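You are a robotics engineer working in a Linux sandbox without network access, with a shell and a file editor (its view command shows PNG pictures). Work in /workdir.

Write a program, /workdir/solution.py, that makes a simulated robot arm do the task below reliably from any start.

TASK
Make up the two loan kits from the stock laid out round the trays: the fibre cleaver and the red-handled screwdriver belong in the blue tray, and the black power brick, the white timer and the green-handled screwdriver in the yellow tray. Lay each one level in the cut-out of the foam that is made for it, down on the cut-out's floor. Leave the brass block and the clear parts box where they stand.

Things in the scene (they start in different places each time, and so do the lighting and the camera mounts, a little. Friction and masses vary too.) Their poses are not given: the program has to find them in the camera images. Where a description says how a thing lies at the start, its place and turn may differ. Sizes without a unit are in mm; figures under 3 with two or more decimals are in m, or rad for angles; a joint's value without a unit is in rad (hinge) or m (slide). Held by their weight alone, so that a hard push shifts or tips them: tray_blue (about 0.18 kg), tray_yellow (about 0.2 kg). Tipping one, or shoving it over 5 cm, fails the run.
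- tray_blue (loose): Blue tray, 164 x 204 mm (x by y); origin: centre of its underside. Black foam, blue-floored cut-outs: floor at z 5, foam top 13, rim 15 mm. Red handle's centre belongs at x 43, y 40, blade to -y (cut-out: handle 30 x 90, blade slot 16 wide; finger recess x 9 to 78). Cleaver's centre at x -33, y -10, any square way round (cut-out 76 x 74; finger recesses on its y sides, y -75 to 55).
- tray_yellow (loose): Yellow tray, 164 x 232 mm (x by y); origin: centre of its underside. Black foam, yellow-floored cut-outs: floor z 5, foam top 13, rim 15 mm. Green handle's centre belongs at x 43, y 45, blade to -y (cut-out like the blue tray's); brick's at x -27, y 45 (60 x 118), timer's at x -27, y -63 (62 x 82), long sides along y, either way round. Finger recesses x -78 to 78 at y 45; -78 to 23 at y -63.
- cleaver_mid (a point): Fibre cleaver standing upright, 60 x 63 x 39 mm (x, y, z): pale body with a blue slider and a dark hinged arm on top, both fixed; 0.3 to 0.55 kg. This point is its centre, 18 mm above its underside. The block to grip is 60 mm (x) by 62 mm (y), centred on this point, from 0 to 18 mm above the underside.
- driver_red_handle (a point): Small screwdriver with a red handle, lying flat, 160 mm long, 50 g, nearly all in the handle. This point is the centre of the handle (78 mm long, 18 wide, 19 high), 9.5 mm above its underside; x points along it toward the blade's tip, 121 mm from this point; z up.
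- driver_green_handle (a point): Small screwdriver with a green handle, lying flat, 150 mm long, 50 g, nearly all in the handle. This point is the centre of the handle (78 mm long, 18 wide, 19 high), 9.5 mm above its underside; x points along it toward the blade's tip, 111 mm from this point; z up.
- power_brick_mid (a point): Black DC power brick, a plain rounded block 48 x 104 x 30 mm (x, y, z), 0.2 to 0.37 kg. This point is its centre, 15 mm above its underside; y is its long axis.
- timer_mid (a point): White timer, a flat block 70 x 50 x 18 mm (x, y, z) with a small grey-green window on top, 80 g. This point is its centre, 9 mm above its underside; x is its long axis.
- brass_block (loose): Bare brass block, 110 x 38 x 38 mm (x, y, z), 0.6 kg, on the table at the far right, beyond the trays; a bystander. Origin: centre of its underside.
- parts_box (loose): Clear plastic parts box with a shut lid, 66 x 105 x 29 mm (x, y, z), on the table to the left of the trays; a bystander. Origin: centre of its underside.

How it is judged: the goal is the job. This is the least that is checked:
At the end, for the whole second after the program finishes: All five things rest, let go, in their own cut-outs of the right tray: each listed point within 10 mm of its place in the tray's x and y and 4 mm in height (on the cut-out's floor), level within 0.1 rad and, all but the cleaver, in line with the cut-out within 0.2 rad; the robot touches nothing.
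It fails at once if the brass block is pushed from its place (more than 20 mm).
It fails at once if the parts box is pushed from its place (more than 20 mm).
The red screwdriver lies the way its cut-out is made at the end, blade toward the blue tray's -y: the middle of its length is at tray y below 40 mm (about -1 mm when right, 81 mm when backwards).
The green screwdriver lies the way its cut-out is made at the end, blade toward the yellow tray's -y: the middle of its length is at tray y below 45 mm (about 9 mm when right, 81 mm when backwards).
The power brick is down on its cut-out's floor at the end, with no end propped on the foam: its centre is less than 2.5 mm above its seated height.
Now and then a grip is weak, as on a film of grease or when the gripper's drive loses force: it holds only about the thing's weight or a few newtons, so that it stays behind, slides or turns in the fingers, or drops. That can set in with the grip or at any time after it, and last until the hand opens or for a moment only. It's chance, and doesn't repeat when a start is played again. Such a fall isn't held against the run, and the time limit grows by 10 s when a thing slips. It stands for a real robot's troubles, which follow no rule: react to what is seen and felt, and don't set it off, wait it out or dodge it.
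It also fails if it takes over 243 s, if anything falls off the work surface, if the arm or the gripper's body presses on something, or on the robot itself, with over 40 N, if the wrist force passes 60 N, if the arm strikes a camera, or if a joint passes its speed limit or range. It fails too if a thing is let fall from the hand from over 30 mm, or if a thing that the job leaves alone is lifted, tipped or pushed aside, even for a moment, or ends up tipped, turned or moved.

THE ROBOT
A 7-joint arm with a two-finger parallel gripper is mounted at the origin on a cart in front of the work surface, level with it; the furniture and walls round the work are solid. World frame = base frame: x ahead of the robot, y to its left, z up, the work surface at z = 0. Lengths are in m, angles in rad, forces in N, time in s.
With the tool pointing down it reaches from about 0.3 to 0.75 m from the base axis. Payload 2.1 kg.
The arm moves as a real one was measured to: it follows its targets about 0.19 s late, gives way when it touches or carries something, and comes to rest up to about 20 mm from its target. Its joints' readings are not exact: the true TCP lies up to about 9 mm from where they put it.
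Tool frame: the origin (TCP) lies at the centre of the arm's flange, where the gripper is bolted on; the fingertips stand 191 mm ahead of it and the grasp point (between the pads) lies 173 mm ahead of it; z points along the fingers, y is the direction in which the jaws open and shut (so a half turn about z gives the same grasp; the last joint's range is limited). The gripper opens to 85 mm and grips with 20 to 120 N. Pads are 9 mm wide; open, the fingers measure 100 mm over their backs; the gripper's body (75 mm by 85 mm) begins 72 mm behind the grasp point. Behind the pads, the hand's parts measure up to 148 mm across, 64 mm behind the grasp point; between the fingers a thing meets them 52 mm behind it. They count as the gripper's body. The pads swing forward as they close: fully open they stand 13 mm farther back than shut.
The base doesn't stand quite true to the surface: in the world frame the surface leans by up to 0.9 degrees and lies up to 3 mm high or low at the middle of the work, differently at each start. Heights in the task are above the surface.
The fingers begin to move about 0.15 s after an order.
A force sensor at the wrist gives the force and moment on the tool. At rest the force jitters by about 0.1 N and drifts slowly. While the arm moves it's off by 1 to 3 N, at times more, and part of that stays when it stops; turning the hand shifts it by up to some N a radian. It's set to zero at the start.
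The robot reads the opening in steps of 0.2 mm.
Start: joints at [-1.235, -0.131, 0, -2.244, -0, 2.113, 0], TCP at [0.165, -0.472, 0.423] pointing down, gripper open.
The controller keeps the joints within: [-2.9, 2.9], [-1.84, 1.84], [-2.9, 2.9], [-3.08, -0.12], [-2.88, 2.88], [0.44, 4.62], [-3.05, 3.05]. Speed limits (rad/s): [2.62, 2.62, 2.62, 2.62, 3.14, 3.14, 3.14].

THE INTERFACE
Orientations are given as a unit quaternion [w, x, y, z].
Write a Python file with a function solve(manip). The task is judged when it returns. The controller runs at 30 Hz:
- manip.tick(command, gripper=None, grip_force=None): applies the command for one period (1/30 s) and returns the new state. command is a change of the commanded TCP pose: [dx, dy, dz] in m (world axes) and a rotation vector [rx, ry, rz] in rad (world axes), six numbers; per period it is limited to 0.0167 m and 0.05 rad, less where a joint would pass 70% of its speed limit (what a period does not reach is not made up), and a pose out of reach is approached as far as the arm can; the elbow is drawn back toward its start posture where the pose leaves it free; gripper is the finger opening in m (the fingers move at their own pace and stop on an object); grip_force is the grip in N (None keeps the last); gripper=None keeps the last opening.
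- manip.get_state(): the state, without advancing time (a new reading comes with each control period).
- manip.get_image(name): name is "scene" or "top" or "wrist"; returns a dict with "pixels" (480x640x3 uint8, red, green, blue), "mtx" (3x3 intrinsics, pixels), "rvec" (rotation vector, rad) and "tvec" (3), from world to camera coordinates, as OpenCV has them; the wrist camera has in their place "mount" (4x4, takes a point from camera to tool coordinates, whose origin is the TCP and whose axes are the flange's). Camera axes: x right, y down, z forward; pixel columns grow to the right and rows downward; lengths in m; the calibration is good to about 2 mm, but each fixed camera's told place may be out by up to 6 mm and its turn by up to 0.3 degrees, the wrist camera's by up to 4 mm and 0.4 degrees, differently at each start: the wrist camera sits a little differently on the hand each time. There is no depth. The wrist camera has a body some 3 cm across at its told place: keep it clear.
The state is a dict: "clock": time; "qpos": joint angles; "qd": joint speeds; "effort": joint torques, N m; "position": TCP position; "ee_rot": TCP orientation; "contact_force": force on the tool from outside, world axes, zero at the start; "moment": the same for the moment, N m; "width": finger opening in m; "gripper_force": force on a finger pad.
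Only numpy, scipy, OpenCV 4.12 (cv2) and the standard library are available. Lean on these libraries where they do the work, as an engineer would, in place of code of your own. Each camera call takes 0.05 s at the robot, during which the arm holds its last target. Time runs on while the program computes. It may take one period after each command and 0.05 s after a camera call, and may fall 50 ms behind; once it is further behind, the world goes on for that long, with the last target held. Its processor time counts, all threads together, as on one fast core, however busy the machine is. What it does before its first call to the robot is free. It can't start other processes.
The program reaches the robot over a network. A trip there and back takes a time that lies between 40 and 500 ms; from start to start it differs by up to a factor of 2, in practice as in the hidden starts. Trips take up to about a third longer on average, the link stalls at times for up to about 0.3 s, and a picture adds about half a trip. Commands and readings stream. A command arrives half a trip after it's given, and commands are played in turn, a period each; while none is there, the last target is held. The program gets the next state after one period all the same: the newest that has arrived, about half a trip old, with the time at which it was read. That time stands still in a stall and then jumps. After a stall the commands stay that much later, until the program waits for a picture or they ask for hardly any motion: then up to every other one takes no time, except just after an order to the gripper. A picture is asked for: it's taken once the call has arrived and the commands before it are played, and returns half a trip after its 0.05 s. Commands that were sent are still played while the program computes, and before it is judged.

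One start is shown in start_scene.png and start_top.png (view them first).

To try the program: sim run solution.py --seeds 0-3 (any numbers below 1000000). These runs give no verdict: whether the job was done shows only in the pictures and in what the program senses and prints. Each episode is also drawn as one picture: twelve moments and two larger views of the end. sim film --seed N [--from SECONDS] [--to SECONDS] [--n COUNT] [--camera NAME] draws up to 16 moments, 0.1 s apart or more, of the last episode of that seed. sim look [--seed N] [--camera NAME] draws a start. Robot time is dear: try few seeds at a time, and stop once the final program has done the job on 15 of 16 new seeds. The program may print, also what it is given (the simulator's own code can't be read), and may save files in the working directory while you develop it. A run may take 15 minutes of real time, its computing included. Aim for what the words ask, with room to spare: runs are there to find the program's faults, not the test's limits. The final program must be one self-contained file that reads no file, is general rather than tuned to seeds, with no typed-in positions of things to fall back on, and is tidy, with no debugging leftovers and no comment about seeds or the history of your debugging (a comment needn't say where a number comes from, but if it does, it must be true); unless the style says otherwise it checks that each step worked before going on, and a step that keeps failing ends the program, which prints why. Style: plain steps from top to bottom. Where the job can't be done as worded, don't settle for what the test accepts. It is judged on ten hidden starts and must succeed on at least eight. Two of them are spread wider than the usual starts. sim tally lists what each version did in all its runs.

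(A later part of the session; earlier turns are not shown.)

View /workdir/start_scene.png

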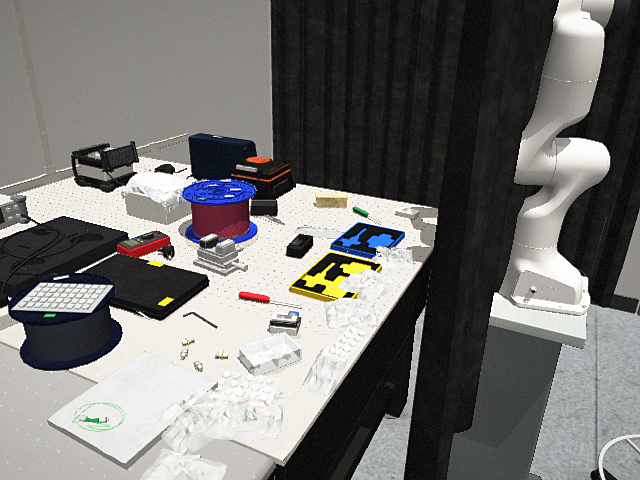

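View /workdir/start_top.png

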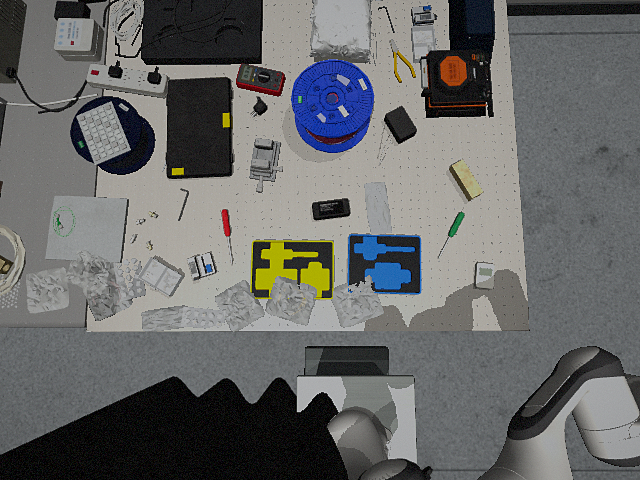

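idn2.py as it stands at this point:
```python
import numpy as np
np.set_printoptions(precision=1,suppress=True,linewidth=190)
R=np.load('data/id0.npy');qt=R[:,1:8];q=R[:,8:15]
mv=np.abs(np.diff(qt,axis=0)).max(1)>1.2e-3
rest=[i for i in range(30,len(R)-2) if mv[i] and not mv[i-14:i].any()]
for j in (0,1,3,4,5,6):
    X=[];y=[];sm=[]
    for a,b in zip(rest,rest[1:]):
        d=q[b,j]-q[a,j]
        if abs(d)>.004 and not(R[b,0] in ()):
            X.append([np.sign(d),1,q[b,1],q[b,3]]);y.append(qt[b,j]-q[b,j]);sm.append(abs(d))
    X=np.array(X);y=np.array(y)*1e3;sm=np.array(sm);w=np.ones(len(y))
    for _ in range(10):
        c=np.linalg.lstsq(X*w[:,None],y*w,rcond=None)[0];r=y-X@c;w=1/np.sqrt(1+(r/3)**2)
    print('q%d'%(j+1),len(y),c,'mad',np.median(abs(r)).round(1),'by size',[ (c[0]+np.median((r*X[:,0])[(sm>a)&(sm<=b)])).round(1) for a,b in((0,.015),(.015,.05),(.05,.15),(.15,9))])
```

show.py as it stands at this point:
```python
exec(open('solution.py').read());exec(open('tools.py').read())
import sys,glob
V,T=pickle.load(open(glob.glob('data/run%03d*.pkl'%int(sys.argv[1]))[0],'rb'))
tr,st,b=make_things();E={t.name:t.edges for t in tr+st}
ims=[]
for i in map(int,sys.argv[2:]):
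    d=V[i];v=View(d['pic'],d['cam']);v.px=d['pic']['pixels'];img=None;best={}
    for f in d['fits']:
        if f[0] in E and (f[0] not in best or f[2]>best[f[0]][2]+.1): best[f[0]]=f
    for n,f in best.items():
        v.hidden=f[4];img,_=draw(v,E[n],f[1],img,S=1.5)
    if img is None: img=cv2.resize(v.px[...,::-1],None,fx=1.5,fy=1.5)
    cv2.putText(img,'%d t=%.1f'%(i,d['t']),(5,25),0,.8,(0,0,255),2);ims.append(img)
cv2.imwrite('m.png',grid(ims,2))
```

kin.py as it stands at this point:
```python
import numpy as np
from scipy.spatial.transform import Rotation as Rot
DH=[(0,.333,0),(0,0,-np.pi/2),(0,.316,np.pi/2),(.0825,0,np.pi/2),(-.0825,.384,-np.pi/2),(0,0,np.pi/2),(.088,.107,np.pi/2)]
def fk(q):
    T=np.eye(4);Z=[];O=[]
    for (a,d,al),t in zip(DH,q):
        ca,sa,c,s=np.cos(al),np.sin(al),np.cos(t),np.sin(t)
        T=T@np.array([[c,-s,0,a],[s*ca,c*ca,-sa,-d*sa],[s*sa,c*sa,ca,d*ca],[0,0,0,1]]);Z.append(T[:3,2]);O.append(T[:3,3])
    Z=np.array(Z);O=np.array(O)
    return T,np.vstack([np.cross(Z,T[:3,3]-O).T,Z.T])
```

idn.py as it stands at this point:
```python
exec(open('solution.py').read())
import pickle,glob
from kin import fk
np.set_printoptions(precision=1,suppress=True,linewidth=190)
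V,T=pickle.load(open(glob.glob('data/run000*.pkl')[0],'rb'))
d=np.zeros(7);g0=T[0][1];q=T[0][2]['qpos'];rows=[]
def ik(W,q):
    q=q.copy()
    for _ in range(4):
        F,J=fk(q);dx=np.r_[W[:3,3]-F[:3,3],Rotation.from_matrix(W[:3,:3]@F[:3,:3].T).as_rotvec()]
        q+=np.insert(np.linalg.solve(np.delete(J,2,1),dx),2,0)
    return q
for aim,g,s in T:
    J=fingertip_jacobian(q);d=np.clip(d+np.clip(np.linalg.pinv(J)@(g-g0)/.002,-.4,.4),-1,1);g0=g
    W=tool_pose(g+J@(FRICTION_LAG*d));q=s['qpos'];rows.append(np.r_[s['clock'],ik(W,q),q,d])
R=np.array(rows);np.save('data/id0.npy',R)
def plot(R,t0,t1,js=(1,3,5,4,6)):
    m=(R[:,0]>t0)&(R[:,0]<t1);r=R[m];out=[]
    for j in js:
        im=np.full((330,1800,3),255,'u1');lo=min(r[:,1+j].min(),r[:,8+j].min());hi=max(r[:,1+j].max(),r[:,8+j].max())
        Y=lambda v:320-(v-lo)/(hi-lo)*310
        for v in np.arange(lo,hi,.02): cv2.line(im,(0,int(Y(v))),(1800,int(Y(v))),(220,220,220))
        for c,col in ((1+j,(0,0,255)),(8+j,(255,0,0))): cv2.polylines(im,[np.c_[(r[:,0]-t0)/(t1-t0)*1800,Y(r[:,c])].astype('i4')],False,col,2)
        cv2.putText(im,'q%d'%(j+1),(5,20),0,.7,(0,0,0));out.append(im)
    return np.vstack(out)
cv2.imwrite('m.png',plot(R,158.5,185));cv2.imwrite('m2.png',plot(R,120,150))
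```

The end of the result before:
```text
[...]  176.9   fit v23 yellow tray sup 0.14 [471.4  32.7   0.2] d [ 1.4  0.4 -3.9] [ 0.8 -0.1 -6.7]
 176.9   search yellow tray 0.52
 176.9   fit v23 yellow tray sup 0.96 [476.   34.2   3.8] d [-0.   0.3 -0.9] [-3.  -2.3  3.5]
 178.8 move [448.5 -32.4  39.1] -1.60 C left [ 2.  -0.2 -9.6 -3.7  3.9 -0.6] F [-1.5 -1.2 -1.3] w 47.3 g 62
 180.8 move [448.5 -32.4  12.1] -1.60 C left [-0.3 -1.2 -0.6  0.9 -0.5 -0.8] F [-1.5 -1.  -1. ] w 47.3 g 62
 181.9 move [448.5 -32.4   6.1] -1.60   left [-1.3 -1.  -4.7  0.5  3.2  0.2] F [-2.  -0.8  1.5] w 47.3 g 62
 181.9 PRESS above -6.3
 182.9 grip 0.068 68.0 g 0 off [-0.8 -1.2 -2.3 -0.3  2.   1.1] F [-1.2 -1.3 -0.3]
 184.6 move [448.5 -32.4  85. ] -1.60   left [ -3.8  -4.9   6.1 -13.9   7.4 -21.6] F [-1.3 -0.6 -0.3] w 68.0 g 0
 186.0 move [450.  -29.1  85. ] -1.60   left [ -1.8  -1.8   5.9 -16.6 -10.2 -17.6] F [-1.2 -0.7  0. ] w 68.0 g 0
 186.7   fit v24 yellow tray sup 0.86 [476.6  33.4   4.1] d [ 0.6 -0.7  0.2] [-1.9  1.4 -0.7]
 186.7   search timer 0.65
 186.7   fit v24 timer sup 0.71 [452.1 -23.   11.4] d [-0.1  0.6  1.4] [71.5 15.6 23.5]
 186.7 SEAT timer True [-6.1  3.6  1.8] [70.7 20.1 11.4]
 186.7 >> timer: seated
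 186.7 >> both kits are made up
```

```bash
cd /workdir; sed -i 's/run000/run001/; s/plot(R,158.5,185)/plot(R,60,86,(1,3,5))/' idn.py; python3 idn.py; python3 idn2.py 2>&1 | grep ^q; cp m.png m2.png; python3 show.py 1 5 9 21 22 23 24
```

View /workdir/m2.png

View /workdir/m.png

```text
q1 47 [  1.  -22.4  11.7  -8. ] mad 1.1 by size [np.float64(0.8), np.float64(1.2), np.float64(0.3), np.float64(0.8)]
q2 58 [ 14.7  39.2 -22.4  15.3] mad 5.8 by size [np.float64(18.7), np.float64(14.3), np.float64(14.8), np.float64(13.6)]
q4 39 [  9.5 -42.   48.9 -16. ] mad 4.6 by size [np.float64(8.4), np.float64(10.8), np.float64(10.0), np.float64(16.2)]
q5 52 [ 13.1  54.2 -33.2  20.1] mad 10.0 by size [np.float64(13.6), np.float64(14.4), np.float64(12.7), np.float64(30.6)]
q6 63 [ 20.2 -81.   11.4 -31.1] mad 4.1 by size [np.float64(17.6), np.float64(22.0), np.float64(21.7), np.float64(20.1)]
q7 44 [ 28.2 -55.2  31.7 -22. ] mad 9.9 by size [np.float64(25.6), np.float64(34.8), np.float64(28.5), np.float64(28.2)]
```

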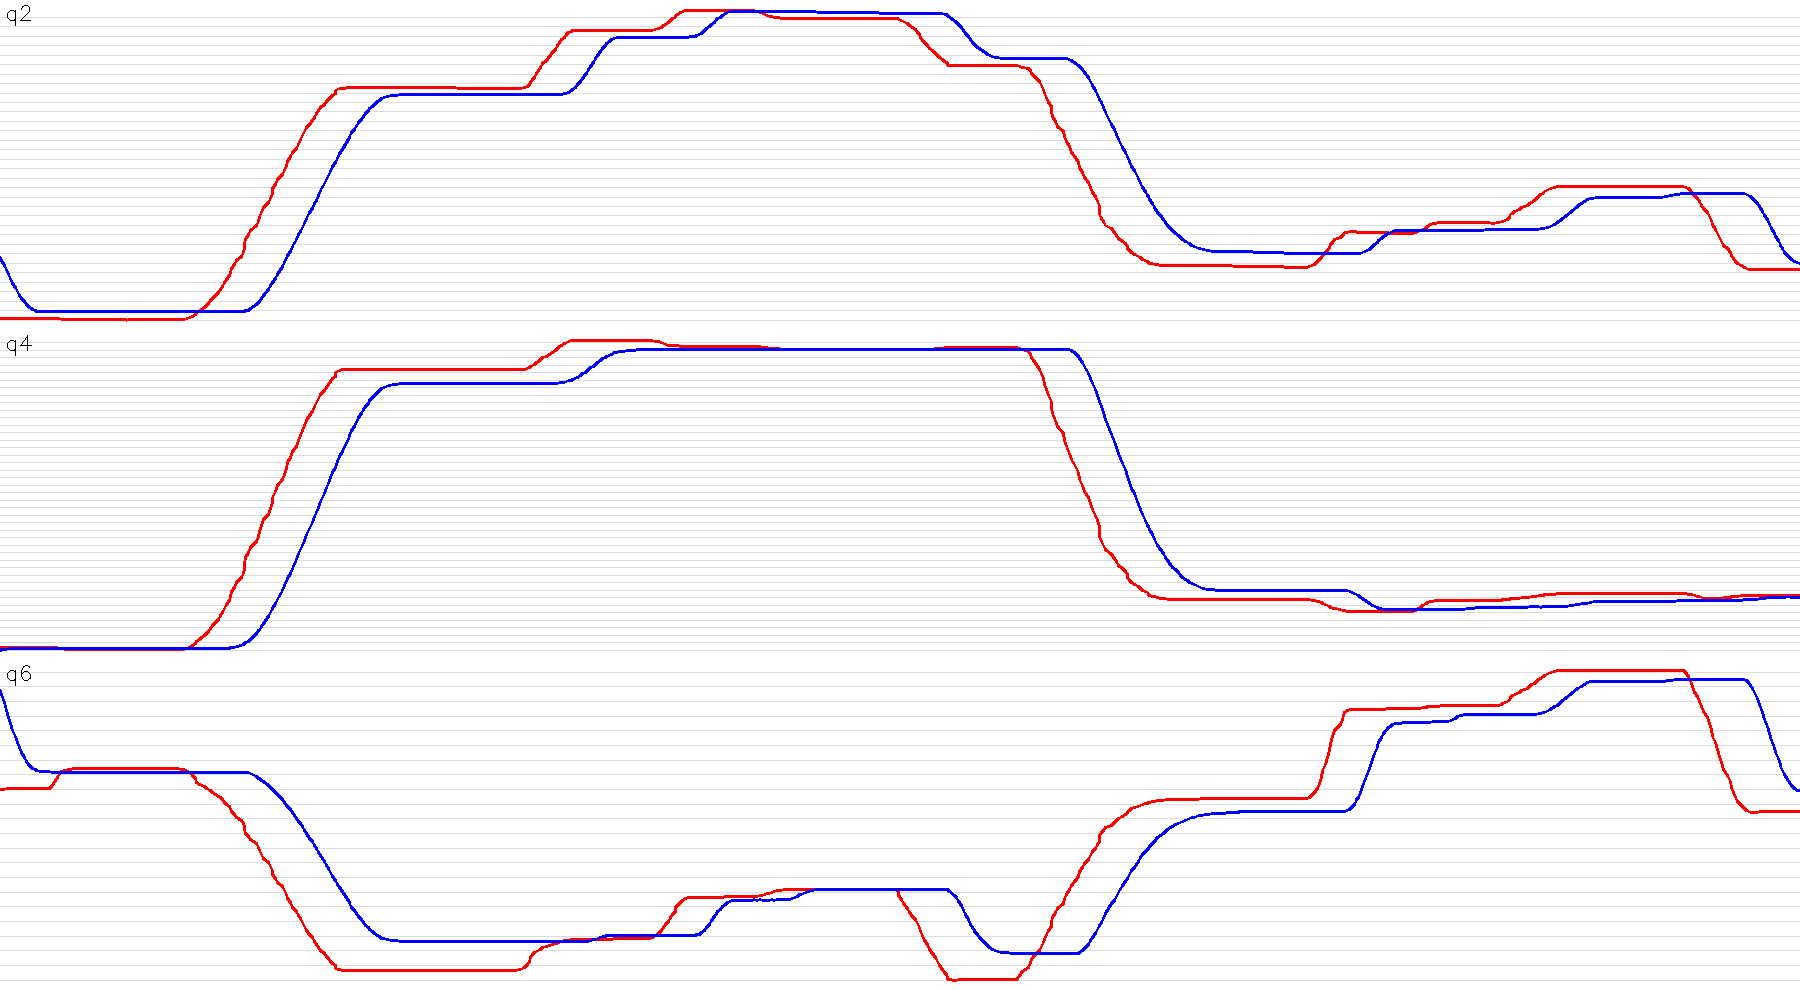

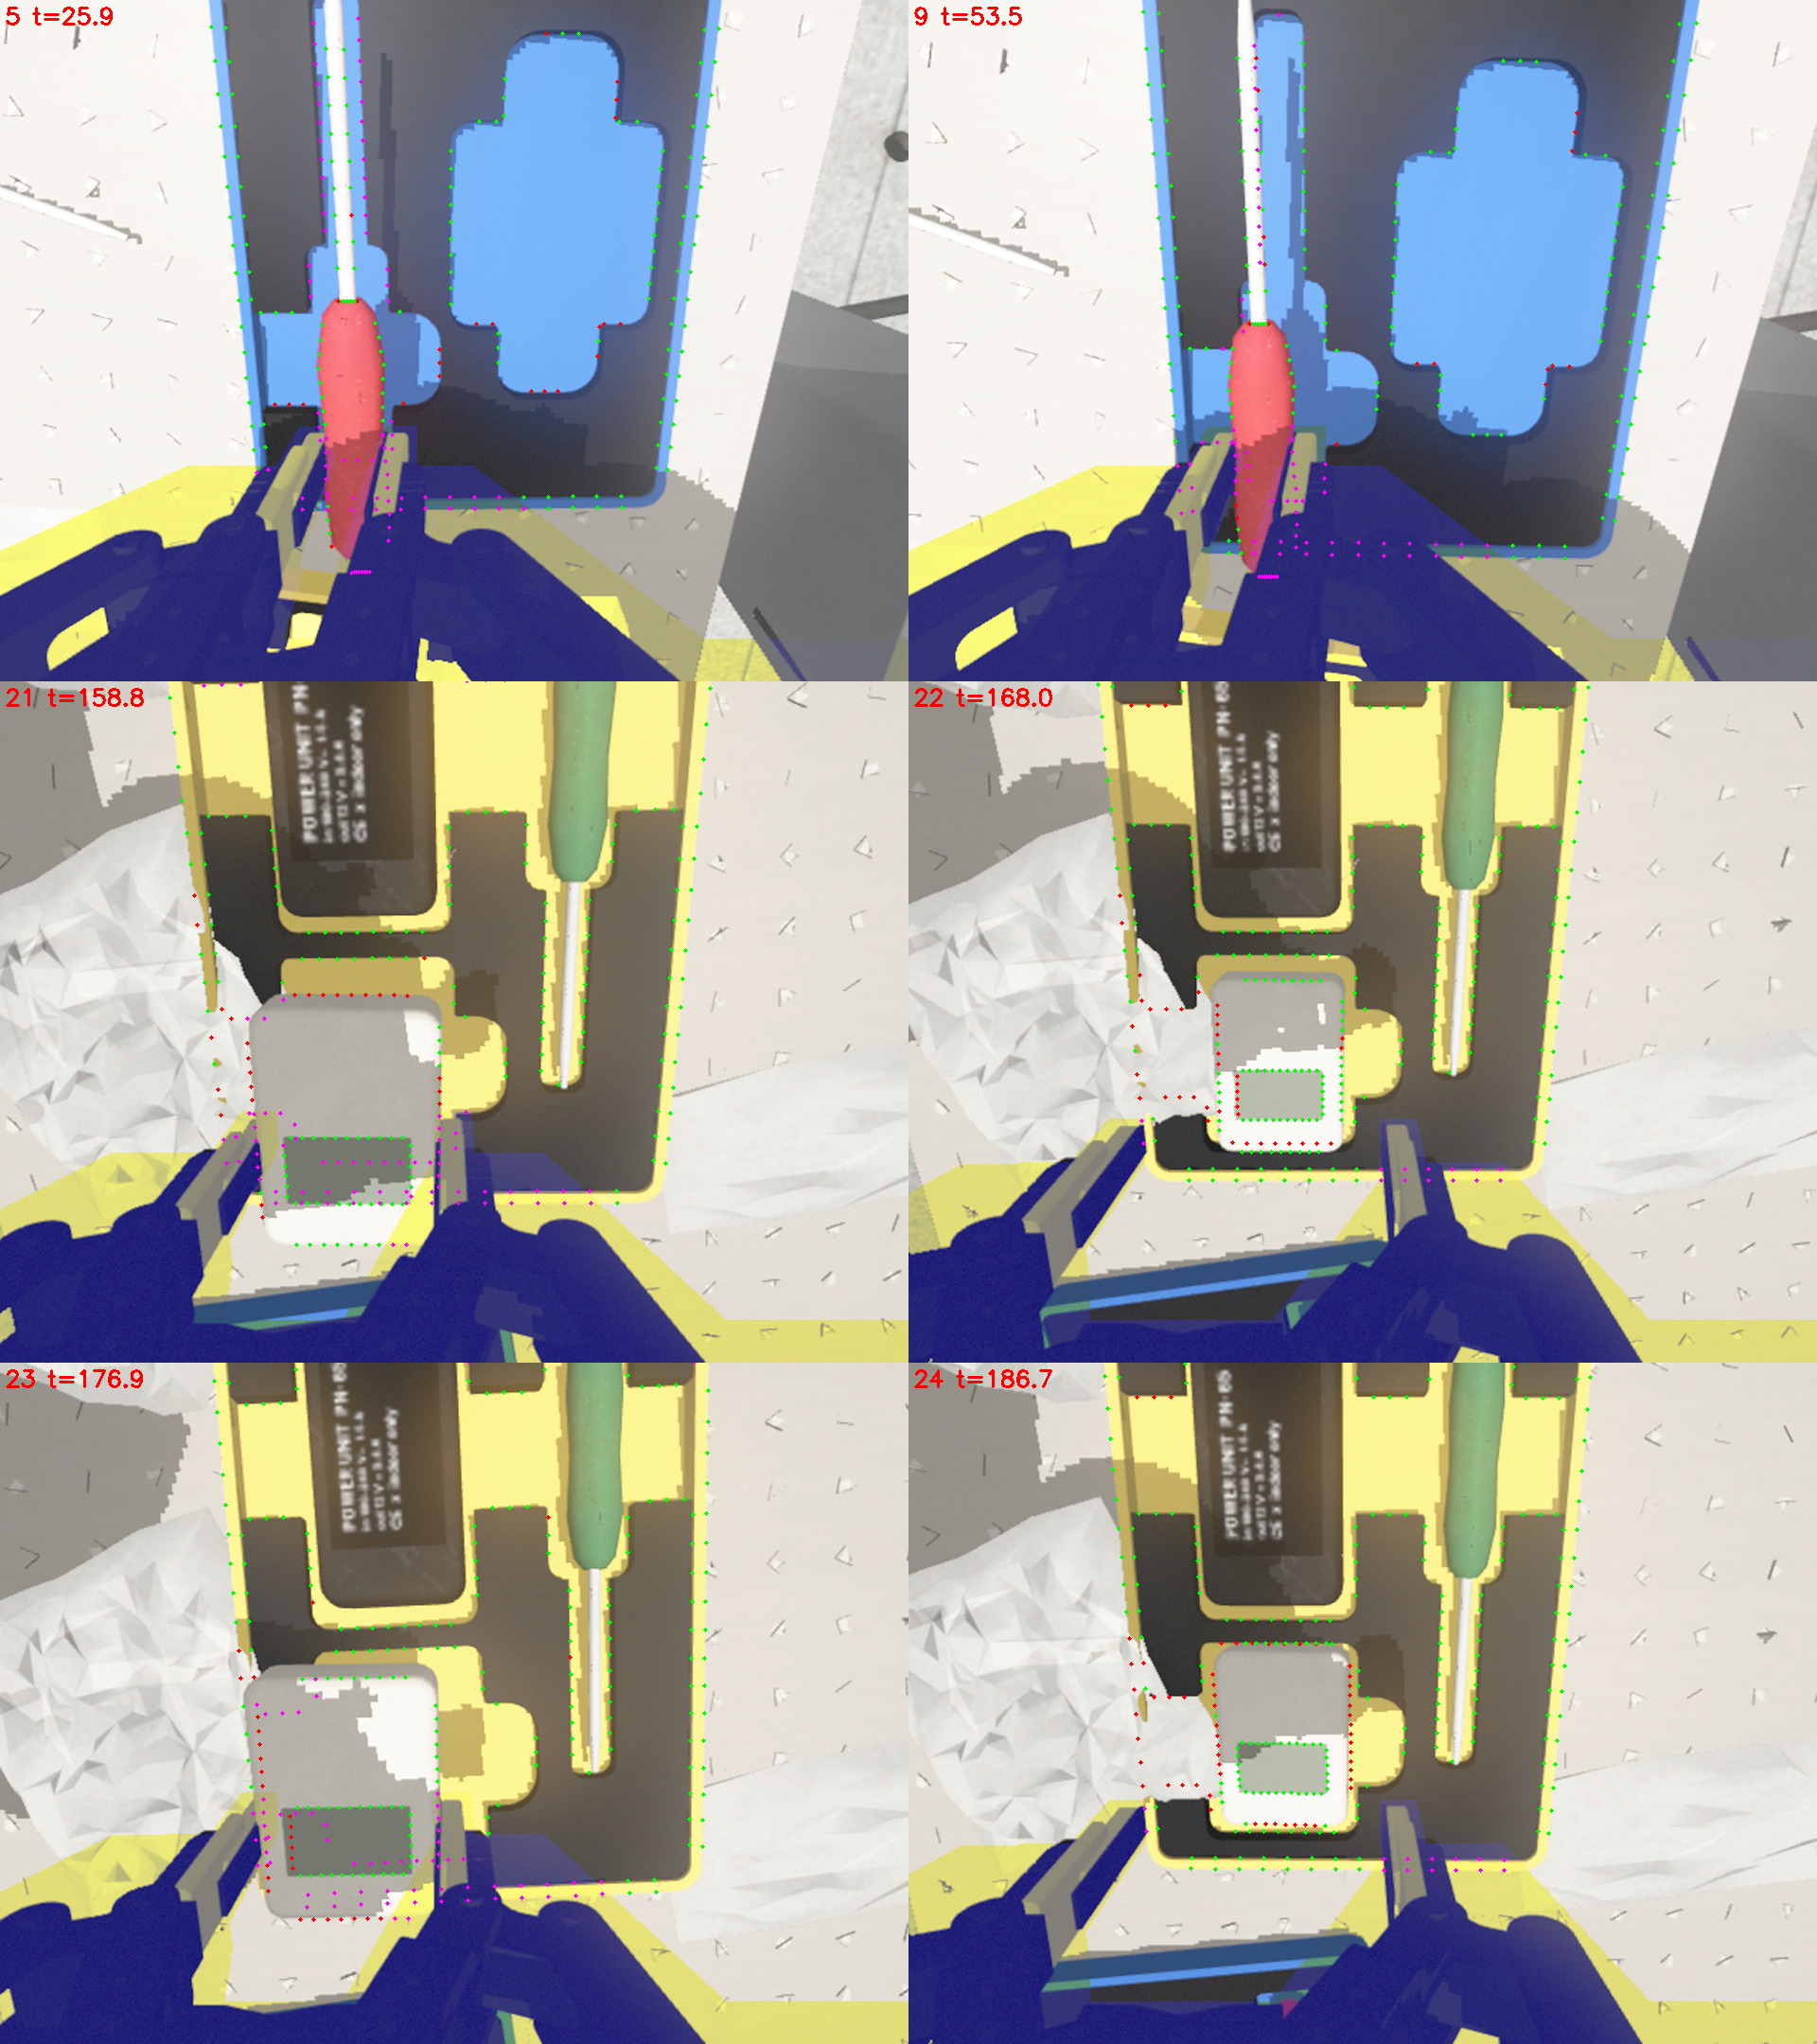

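```bash
cd /workdir; cp data/id0.npy data/id1.npy; sed 's/run001/run000/; s/FRICTION_LAG\*d/np.array([0.002, 0.011, 0.002, 0.016, 0.010, 0.021, 0.014])*d/' idn.py > idn0.py; python3 idn0.py
cat > idn3.py <<'E'
import numpy as np,pickle,glob
from kin import fk
np.set_printoptions(precision=2,suppress=True,linewidth=190)
for n in (0,1):
  R=np.load(f'data/id{n}.npy');qt=R[:,1:8];q=R[:,8:15]
  T=pickle.load(open(glob.glob(f'data/run00{n}*.pkl')[0],'rb'))[1]
  mv=np.abs(np.diff(qt,axis=0)).max(1)>1.2e-3
  rest=[i for i in range(30,len(R)-2) if mv[i] and not mv[i-14:i].any()]
  for kx,kr in ((0,0),(200,15),(400,15),(750,15),(750,0),(1200,15)):
    print(n,kx,kr,end=' | ')
    for j in (1,3,5,4,6):
        X=[];y=[]
        for a,b in zip(rest,rest[1:]):
            d=q[b,j]-q[a,j]
            if abs(d)>.004 and abs(T[b][2]['contact_force'][2])<1.2:
                J=fk(q[b])[1];K=J.T@np.diag([kx]*3+[kr]*3)@J+np.diag([40,30,50,25,35,25,10])
                X.append([np.sign(d),1,q[b,1],q[b,3]]);y.append((K@(qt[b]-q[b]))[j])
        X=np.array(X);y=np.array(y);w=np.ones(len(y))
        for _ in range(10):
            c=np.linalg.lstsq(X*w[:,None],y*w,rcond=None)[0];r=y-X@c;w=1/np.sqrt(1+(r/.15)**2)
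        print('q%d f %.2f off %.2f rel %.2f'%(j+1,c[0],np.mean(X[:,1:]@c[1:]),np.median(abs(r))/c[0]),end=' | ')
    print()
E
python3 idn3.py
```

```text
0 0 0 | q2 f 0.12 off -0.29 rel 1.41 | q4 f 0.22 off 0.07 rel 0.33 | q6 f 0.37 off -0.15 rel 0.29 | q5 f 0.44 off -0.01 rel 0.24 | q7 f 0.25 off 0.03 rel 0.34 | 
0 200 15 | q2 f 0.04 off -0.64 rel 12.83 | q4 f 0.39 off 0.46 rel 0.47 | q6 f 0.64 off -0.08 rel 0.12 | q5 f 0.66 off -0.15 rel 0.21 | q7 f 0.52 off 0.05 rel 0.08 | 
0 400 15 | q2 f 0.47 off -1.08 rel 1.38 | q4 f 0.51 off 0.84 rel 0.50 | q6 f 0.65 off -0.01 rel 0.11 | q5 f 0.66 off -0.14 rel 0.20 | q7 f 0.52 off 0.05 rel 0.08 | 
0 750 15 | q2 f 0.74 off -1.93 rel 1.45 | q4 f 0.71 off 1.44 rel 0.57 | q6 f 0.67 off 0.12 rel 0.13 | q5 f 0.67 off -0.14 rel 0.21 | q7 f 0.52 off 0.05 rel 0.08 | 
0 750 0 | q2 f 0.88 off -1.91 rel 0.96 | q4 f 0.66 off 1.35 rel 0.50 | q6 f 0.48 off 0.11 rel 0.18 | q5 f 0.45 off -0.01 rel 0.13 | q7 f 0.25 off 0.03 rel 0.34 | 
0 1200 15 | q2 f 1.05 off -3.00 rel 1.21 | q4 f 0.96 off 2.23 rel 0.57 | q6 f 0.78 off 0.30 rel 0.18 | q5 f 0.68 off -0.13 rel 0.22 | q7 f 0.52 off 0.05 rel 0.08 | 
1 0 0 | q2 f 0.41 off -0.16 rel 0.31 | q4 f 0.22 off 0.14 rel 0.43 | q6 f 0.50 off -0.17 rel 0.21 | q5 f 0.72 off -0.27 rel 0.29 | q7 f 0.29 off 0.04 rel 0.21 | 
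1 200 15 | q2 f 0.58 off -0.56 rel 0.27 | q4 f 0.35 off 0.73 rel 0.43 | q6 f 0.73 off -0.02 rel 0.19 | q5 f 0.67 off -0.27 rel 0.28 | q7 f 0.52 off 0.03 rel 0.13 | 
1 400 15 | q2 f 0.83 off -0.95 rel 0.20 | q4 f 0.53 off 1.07 rel 0.39 | q6 f 0.74 off 0.06 rel 0.17 | q5 f 0.67 off -0.27 rel 0.28 | q7 f 0.52 off 0.03 rel 0.13 | 
1 750 15 | q2 f 1.20 off -1.66 rel 0.23 | q4 f 0.80 off 1.67 rel 0.53 | q6 f 0.75 off 0.23 rel 0.15 | q5 f 0.68 off -0.28 rel 0.29 | q7 f 0.52 off 0.03 rel 0.13 | 
1 750 0 | q2 f 1.23 off -1.61 rel 0.22 | q4 f 0.98 off 1.51 rel 0.43 | q6 f 0.51 off 0.21 rel 0.14 | q5 f 0.74 off -0.28 rel 0.30 | q7 f 0.29 off 0.04 rel 0.21 | 
1 1200 15 | q2 f 1.69 off -2.63 rel 0.27 | q4 f 1.14 off 2.43 rel 0.53 | q6 f 0.69 off 0.49 rel 0.14 | q5 f 0.68 off -0.28 rel 0.29 | q7 f 0.52 off 0.03 rel 0.13 |
```

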